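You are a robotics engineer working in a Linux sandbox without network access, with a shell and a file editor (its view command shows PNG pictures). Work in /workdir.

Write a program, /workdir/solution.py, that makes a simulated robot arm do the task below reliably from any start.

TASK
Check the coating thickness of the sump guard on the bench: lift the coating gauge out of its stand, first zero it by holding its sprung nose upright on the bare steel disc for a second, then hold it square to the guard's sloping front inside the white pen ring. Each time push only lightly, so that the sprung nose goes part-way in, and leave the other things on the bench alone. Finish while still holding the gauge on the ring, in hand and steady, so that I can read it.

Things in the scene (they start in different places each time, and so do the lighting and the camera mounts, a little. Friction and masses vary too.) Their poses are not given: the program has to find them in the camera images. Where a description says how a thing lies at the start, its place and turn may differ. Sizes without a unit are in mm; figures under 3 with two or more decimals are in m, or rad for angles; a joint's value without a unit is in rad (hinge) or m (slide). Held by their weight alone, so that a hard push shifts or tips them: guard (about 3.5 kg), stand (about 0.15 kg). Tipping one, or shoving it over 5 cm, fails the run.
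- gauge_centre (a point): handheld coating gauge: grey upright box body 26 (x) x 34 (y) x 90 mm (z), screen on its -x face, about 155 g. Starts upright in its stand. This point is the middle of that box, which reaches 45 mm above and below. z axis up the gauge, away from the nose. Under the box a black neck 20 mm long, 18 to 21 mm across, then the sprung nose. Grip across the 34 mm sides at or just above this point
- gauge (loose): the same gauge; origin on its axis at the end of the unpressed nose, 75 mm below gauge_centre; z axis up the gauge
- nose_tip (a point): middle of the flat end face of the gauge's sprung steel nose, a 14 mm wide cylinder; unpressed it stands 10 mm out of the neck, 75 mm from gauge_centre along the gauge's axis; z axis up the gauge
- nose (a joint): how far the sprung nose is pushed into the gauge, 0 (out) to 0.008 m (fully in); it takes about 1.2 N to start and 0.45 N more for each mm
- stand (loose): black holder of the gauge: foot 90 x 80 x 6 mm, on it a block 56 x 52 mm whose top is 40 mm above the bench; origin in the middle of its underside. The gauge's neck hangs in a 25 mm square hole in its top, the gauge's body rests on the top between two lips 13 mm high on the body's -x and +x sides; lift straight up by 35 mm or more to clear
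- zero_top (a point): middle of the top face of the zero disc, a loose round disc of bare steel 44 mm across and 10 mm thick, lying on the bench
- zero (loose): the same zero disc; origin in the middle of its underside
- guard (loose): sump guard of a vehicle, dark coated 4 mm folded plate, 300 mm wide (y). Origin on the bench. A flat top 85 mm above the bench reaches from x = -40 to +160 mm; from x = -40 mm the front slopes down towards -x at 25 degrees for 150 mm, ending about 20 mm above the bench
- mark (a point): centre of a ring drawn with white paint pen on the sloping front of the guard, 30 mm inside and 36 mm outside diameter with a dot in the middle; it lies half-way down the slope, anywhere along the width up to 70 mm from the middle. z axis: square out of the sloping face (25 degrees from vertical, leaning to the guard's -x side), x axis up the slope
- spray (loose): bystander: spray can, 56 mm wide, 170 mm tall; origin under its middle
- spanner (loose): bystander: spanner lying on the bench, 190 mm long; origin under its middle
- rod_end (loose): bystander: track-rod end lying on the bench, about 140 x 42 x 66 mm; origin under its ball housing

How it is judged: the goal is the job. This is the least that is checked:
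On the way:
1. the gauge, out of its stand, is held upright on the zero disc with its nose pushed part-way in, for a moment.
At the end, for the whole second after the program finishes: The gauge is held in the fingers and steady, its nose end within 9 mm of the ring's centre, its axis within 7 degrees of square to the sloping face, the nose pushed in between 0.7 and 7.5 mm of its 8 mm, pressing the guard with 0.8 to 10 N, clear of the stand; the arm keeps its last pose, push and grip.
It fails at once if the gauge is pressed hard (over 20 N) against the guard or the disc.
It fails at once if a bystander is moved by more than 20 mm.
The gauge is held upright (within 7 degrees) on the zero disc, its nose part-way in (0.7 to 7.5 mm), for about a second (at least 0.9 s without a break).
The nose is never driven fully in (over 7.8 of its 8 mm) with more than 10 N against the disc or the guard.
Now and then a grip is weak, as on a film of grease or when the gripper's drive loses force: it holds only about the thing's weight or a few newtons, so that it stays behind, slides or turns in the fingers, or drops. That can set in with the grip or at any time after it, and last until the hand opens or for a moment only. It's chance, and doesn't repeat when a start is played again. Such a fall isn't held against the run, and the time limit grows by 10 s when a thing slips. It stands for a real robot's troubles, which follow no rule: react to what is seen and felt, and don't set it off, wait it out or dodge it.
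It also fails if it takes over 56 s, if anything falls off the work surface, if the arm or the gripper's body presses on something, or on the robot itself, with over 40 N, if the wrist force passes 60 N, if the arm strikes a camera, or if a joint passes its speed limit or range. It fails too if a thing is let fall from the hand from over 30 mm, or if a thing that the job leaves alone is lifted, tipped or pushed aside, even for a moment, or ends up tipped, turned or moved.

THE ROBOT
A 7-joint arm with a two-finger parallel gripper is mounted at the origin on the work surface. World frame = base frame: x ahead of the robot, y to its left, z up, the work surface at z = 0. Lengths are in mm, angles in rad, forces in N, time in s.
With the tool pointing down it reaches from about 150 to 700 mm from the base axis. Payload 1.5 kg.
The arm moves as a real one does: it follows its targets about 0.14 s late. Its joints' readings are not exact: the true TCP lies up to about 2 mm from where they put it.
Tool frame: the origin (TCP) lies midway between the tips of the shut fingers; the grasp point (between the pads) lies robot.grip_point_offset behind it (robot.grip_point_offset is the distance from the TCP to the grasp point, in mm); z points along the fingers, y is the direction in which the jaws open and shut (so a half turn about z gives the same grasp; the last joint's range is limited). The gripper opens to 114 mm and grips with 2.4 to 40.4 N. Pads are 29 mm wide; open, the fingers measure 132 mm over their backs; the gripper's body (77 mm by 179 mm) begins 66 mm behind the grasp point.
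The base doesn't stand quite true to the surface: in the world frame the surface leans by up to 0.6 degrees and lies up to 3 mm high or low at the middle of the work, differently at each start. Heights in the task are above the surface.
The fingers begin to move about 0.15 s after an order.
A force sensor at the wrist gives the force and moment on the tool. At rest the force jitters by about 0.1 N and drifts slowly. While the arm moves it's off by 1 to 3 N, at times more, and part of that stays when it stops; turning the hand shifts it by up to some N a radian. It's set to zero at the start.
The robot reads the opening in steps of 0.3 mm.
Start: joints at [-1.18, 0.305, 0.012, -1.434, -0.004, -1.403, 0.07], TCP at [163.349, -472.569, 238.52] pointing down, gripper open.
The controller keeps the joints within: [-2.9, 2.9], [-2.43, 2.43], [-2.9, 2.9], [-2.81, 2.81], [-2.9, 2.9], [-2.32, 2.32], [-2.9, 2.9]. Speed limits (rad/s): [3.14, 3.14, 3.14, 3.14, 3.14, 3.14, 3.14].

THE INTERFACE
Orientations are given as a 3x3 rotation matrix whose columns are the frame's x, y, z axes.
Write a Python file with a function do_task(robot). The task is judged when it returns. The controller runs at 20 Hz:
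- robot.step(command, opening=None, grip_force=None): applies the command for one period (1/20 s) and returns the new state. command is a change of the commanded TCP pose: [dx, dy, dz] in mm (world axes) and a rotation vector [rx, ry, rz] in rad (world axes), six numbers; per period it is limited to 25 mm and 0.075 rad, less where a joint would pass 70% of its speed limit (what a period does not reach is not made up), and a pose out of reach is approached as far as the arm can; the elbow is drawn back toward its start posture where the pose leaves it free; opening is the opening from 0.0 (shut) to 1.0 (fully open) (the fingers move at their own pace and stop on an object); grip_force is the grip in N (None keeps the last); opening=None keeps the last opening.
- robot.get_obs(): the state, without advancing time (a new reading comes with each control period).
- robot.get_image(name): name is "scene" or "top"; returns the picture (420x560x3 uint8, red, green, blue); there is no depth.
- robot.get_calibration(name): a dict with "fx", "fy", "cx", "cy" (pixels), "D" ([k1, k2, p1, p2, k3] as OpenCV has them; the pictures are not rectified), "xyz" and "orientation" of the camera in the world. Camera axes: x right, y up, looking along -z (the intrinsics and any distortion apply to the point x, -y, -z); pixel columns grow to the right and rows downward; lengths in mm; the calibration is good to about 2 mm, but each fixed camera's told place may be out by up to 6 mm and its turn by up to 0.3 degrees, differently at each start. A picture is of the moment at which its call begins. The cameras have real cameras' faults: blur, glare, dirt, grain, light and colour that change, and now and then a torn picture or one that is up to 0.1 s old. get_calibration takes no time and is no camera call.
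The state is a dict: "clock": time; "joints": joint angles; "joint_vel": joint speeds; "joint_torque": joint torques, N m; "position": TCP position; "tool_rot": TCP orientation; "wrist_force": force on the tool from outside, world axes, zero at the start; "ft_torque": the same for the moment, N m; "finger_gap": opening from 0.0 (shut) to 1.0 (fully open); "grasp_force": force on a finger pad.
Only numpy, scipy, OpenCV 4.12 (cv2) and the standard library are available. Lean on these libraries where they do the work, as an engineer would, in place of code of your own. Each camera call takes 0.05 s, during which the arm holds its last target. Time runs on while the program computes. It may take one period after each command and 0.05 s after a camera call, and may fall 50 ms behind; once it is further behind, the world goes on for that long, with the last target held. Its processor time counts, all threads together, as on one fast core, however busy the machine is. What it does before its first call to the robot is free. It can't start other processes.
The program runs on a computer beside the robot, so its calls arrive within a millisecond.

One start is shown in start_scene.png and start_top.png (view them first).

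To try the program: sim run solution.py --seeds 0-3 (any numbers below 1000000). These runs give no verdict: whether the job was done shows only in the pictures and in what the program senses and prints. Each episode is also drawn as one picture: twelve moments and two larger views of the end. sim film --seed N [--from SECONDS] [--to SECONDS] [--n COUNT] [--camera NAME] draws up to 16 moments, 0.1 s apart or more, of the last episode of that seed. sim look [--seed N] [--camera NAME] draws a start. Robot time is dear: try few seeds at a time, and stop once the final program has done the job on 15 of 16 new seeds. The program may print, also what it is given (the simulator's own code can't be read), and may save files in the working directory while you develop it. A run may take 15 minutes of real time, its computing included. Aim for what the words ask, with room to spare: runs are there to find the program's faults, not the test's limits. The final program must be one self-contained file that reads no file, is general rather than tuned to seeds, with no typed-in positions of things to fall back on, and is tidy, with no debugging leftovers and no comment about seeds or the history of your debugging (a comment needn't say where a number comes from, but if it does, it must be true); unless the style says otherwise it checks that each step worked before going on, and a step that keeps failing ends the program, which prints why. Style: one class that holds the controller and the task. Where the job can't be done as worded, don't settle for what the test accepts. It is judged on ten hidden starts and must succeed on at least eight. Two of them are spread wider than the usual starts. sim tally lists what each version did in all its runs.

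View /workdir/start_scene.png

View /workdir/start_top.png

```bash
cd /workdir; ls -la; sim --help; sim run --help; sim look --help; sim film --help; nproc; python3 -c "import numpy,scipy,cv2;print(numpy.__version__,scipy.__version__,cv2.__version__)"
```

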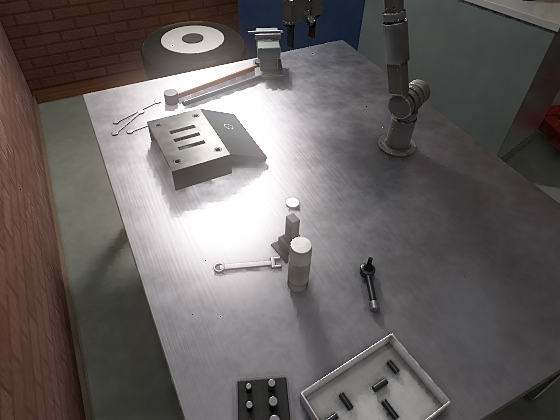

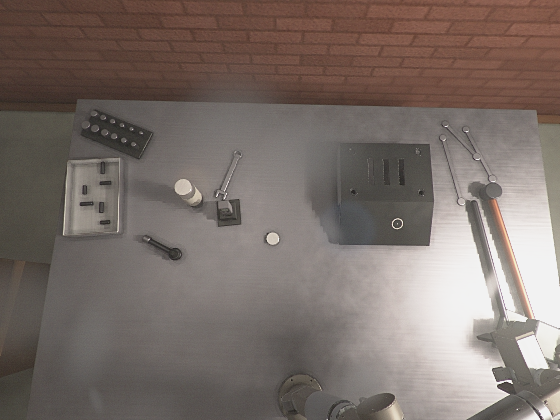

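```text
total 616
drwxr-xr-x  3 agent agent   4096 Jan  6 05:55 .
drwxr-xr-x 23 root  root    4096 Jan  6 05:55 ..
drwxr-xr-x  2 agent agent   4096 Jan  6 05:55 pics
-rw-r--r--  1 agent agent 282474 Jan  1  1970 start_scene.png
-rw-r--r--  1 agent agent 335335 Jan  1  1970 start_top.png
usage: sim [-h] {run,look,film,tally} ...

positional arguments:
  {run,look,film,tally}

options:
  -h, --help            show this help message and exit
usage: sim run [-h] [--seeds SEEDS] [--film] program

positional arguments:
  program

options:
  -h, --help     show this help message and exit
  --seeds SEEDS
  --film
usage: sim look [-h] [--seed SEED] [--camera CAMERA]

options:
  -h, --help       show this help message and exit
  --seed SEED
  --camera CAMERA
usage: sim film [-h] [--seed SEED] [--from START] [--to STOP] [--n N]
                [--camera CAMERA]

options:
  -h, --help       show this help message and exit
  --seed SEED
  --from START
  --to STOP
  --n N
  --camera CAMERA
4
2.3.5 1.16.1 4.12.0
```

```bash
cd /workdir; mkdir -p data; cat > grab.py <<'E'
import numpy as np, pickle, os, time
def do_task(robot):
    d={'cal':{n:robot.get_calibration(n) for n in('scene','top')},'obs':robot.get_obs()}
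    for n in('scene','top'): d[n]=[robot.get_image(n) for _ in range(5)]
    print(d['cal'],d['obs'],robot.grip_point_offset,[a for a in dir(robot) if a[0]!='_'])
    k=len(os.listdir('data'))
    pickle.dump(d,open('data/%03d_%d.pk'%(k,int(time.time()*1000)%100000),'wb'))
E
time sim run grab.py --seeds 0-3; ls data pics; sim look --seed 5; sim tally
```

```text
seed 0: ran (1.8 s)
  peaks (forces smoothed over 0.04 s; joint_speed as a share of its limit): {'wrist_N': 0.02, 'joint_speed': 0.0}
  printed:
    {'scene': {'fx': 431.69875, 'fy': 431.69875, 'cx': 276.805, 'cy': 189.98749999999998, 'D': array([0., 0., 0., 0., 0.]), 'xyz': array([1006.22066229,  903.72063511,  991.71052171]), 'orientation': array([[-0.88263186, -0.32287977,  0.34162794],
           [ 0.46996816, -0.6208835 ,  0.62740227],
           [ 0.00953565,  0.71431949,  0.69975477]])}, 'top': {'fx': 363.1891666666667, 'fy': 363.1891666666667, 'cx': 279.5, 'cy': 209.5, 'D': array([-0.,  0.,  0.,  0.,  0.]), 'xyz': array([ 326.42708387,   73.42049119, 1211.78827254]), 'orientation': array([[ 0.02245592,  0.97813857, -0.20673816],
           [-0.99974585,  0.02155823, -0.00659419],
           [-0.00199312,  0.20683369,  0.97837409]])}} {'clock': 0.0, 'joints': array([-1.17890120e+00,  3.04901674e-01,  1.46155385e-02, -1.43392508e+00,
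            1.25522273e-03, -1.40125170e+00,  6.85767197e-02]), 'joint_vel': array([-0.00065109, -0.00078749, -0.00068113,  0.00068369, -0.00118058,
            0.0008232 , -0.00096745]), 'joint_torque': array([-1.31990975e-01, -1.99043161e+01, -5.40497874e-01,  1.05834984e+01,
           -4.47383888e-01, -2.38706524e-01,  1.73499644e-02]), 'position': array([ 166.84385393, -471.87911855,  238.24030511]), 'tool_rot': array([[ 3.30697107e-01, -9.43719260e-01,  5.77766151e-03],
           [-9.43736240e-01, -3.30698153e-01,  8.01108150e-04],
           [ 1.15464080e-03, -5.71751269e-03, -9.99982988e-01]]), 'wrist_force': array([0., 0., 0.]), 'ft_torque': array([-0.0026153 , -0.00169168, -0.00393383]), 'grasp_force': 0.0, 'finger_gap': 1.0007878151260503} 11.5 ['MotionError', 'get_calibration', 'get_image', 'get_obs', 'grip_point_offset', 'step']
seed 1: ran (1.8 s)
  peaks (forces smoothed over 0.04 s; joint_speed as a share of its limit): {'wrist_N': 0.37, 'joint_speed': 0.01}
  printed:
    {'scene': {'fx': 431.69875, 'fy': 431.69875, 'cx': 276.805, 'cy': 189.98749999999998, 'D': array([0., 0., 0., 0., 0.]), 'xyz': array([998.33889132, 930.51471636, 980.85750436]), 'orientation': array([[-0.89571365, -0.31551621,  0.31328355],
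           [ 0.44453867, -0.62109034,  0.64547049],
           [-0.00907902,  0.71742338,  0.69657826]])}, 'top': {'fx': 363.1891666666667, 'fy': 363.1891666666667, 'cx': 279.5, 'cy': 209.5, 'D': array([-0.,  0.,  0.,  0.,  0.]), 'xyz': array([ 335.44296934,  101.49354649, 1192.83330276]), 'orientation': array([[-1.17854425e-01,  9.71659050e-01, -2.04912239e-01],
           [-9.93030878e-01, -1.15296774e-01,  2.44198648e-02],
           [ 1.02062437e-04,  2.06362170e-01,  9.78475674e-01]])}} {'clock': 0.0, 'joints': array([-1.18111635e+00,  3.04901284e-01,  1.45838838e-02, -1.43875850e+00,
            1.30661803e-03, -1.39999988e+00,  6.93542336e-02]), 'joint_vel': array([-0.00977883, -0.00128695,  0.00405995,  0.00150274,  0.01370129,
            0.00246842,  0.00750032]), 'joint_torque': array([ 5.20394083e-02, -1.98863201e+01, -4.49473572e-01,  8.31169224e+00,
           -4.25251259e-01, -5.95080648e-03,  1.71403114e-02]), 'position': array([ 165.23647238, -470.90894419,  236.46907387]), 'tool_rot': array([[ 0.32784706, -0.94472051,  0.00441056],
           [-0.9447277 , -0.32783042,  0.00409778],
           [-0.00242534, -0.00551022, -0.99998188]]), 'wrist_force': array([0., 0., 0.]), 'ft_torque': array([ 0.00388194, -0.00888171,  0.00262774]), 'grasp_force': 0.0, 'finger_gap': 1.0007878151260503} 11.5 ['MotionError', 'get_calibration', 'get_image', 'get_obs', 'grip_point_offset', 'step']
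seed 2: ran (1.8 s)
  peaks (forces smoothed over 0.04 s; joint_speed as a share of its limit): {'wrist_N': 0.15, 'joint_speed': 0.01}
  printed:
    {'scene': {'fx': 431.69875, 'fy': 431.69875, 'cx': 276.805, 'cy': 189.98749999999998, 'D': array([0., 0., 0., 0., 0.]), 'xyz': array([976.83787472, 928.65200822, 985.0725238 ]), 'orientation': array([[-0.90480542, -0.28593313,  0.3155462 ],
           [ 0.42553238, -0.63462005,  0.64511982],
           [ 0.01579081,  0.71798303,  0.69588147]])}, 'top': {'fx': 363.1891666666667, 'fy': 363.1891666666667, 'cx': 279.5, 'cy': 209.5, 'D': array([-0.,  0.,  0.,  0.,  0.]), 'xyz': array([ 321.29119981,   63.9136081 , 1191.10253874]), 'orientation': array([[ 0.14374876,  0.96716114, -0.20960828],
           [-0.9895893 ,  0.13898088, -0.03738084],
           [-0.00702175,  0.21279956,  0.97707064]])}} {'clock': 0.0, 'joints': array([-1.17808226e+00,  3.04907906e-01,  1.45757741e-02, -1.43392654e+00,
           -2.37661585e-04, -1.40279523e+00,  6.86097331e-02]), 'joint_vel': array([ 0.00063997, -0.00042215,  0.00146558,  0.00095583,  0.01763357,
            0.00056578, -0.00012965]), 'joint_torque': array([-1.46589929e-01, -1.98563148e+01, -6.46844093e-01,  1.05722912e+01,
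           -4.08690123e-01, -2.66992417e-01,  1.33685184e-03]), 'position': array([ 166.58847192, -471.48735492,  238.28605867]), 'tool_rot': array([[ 3.31646416e-01, -9.43396103e-01,  3.80098648e-03],
           [-9.43403716e-01, -3.31642468e-01,  1.64394419e-03],
           [-2.90322004e-04, -4.13107297e-03, -9.99991425e-01]]), 'wrist_force': array([0., 0., 0.]), 'ft_torque': array([ 0.00097765,  0.00510049, -0.00277792]), 'grasp_force': 0.0, 'finger_gap': 1.0007878151260503} 11.5 ['MotionError', 'get_calibration', 'get_image', 'get_obs', 'grip_point_offset', 'step']
seed 3: ran (1.8 s)
  peaks (forces smoothed over 0.04 s; joint_speed as a share of its limit): {'wrist_N': 0.26, 'joint_speed': 0.01}
  printed:
    {'scene': {'fx': 431.69875, 'fy': 431.69875, 'cx': 276.805, 'cy': 189.98749999999998, 'D': array([0., 0., 0., 0., 0.]), 'xyz': array([985.82915533, 932.42962143, 984.05783194]), 'orientation': array([[-0.89891387, -0.30560794,  0.31393892],
           [ 0.43798851, -0.60891834,  0.66135052],
           [-0.01095081,  0.7319988 ,  0.68121791]])}, 'top': {'fx': 363.1891666666667, 'fy': 363.1891666666667, 'cx': 279.5, 'cy': 209.5, 'D': array([-0.,  0.,  0.,  0.,  0.]), 'xyz': array([ 340.16251989,   65.14711945, 1220.56321355]), 'orientation': array([[ 0.01479603,  0.9842231 , -0.17631211],
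           [-0.9998693 ,  0.01341478, -0.00902357],
           [-0.00651602,  0.17642258,  0.98429295]])}} {'clock': 0.0, 'joints': array([-1.17822770e+00,  3.04926269e-01,  1.44707662e-02, -1.43873147e+00,
            1.03059046e-03, -1.40099518e+00,  6.96628100e-02]), 'joint_vel': array([-0.00122113,  0.00104913, -0.0007211 ,  0.00033013, -0.00017277,
           -0.00400979, -0.003993  ]), 'joint_torque': array([ -0.25072285, -20.09010269,  -0.70953965,   8.26610616,
            -0.37635943,  -0.23895519,   0.0208393 ]), 'position': array([ 166.34364099, -470.19568123,  236.47911098]), 'tool_rot': array([[ 0.33022951, -0.94389332,  0.00372575],
           [-0.94389456, -0.33021059,  0.00490212],
           [-0.0033968 , -0.00513554, -0.99998104]]), 'wrist_force': array([0., 0., 0.]), 'ft_torque': array([-0.0025836 , -0.00359167, -0.0054923 ]), 'grasp_force': 0.0, 'finger_gap': 1.0007878151260503} 11.5 ['MotionError', 'get_calibration', 'get_image', 'get_obs', 'grip_point_offset', 'step']
4 run
data:
000_14398.pk
001_17223.pk
002_18075.pk
003_21457.pk

pics:
picture: /workdir/pics/look_1.png
version 1, grab.py: 4 runs, on seeds 0-3; peak wrist force 0 N, highest fall 0 mm, largest shift of a thing to be left alone 0 mm
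The program as it stands hasn't run.

real	0m42.747s
user	0m0.069s
sys	0m0.023s
```

View /workdir/pics/look_1.png

```bash
cd /workdir; cat > v.py <<'E'
import pickle,glob,cv2,numpy as np
fs=sorted(glob.glob('data/*.pk'))
rows=[]
for f in fs[:4]:
    d=pickle.load(open(f,'rb'))
    rows.append(np.hstack([cv2.resize(np.median(d[n],0).astype('uint8'),None,fx=1.5,fy=1.5,interpolation=cv2.INTER_CUBIC) for n in('scene','top')]))
cv2.imwrite('a.png',np.vstack(rows[:2])[...,::-1]);cv2.imwrite('b.png',np.vstack(rows[2:])[...,::-1])
E
python3 v.py
```

View /workdir/a.png

View /workdir/b.png

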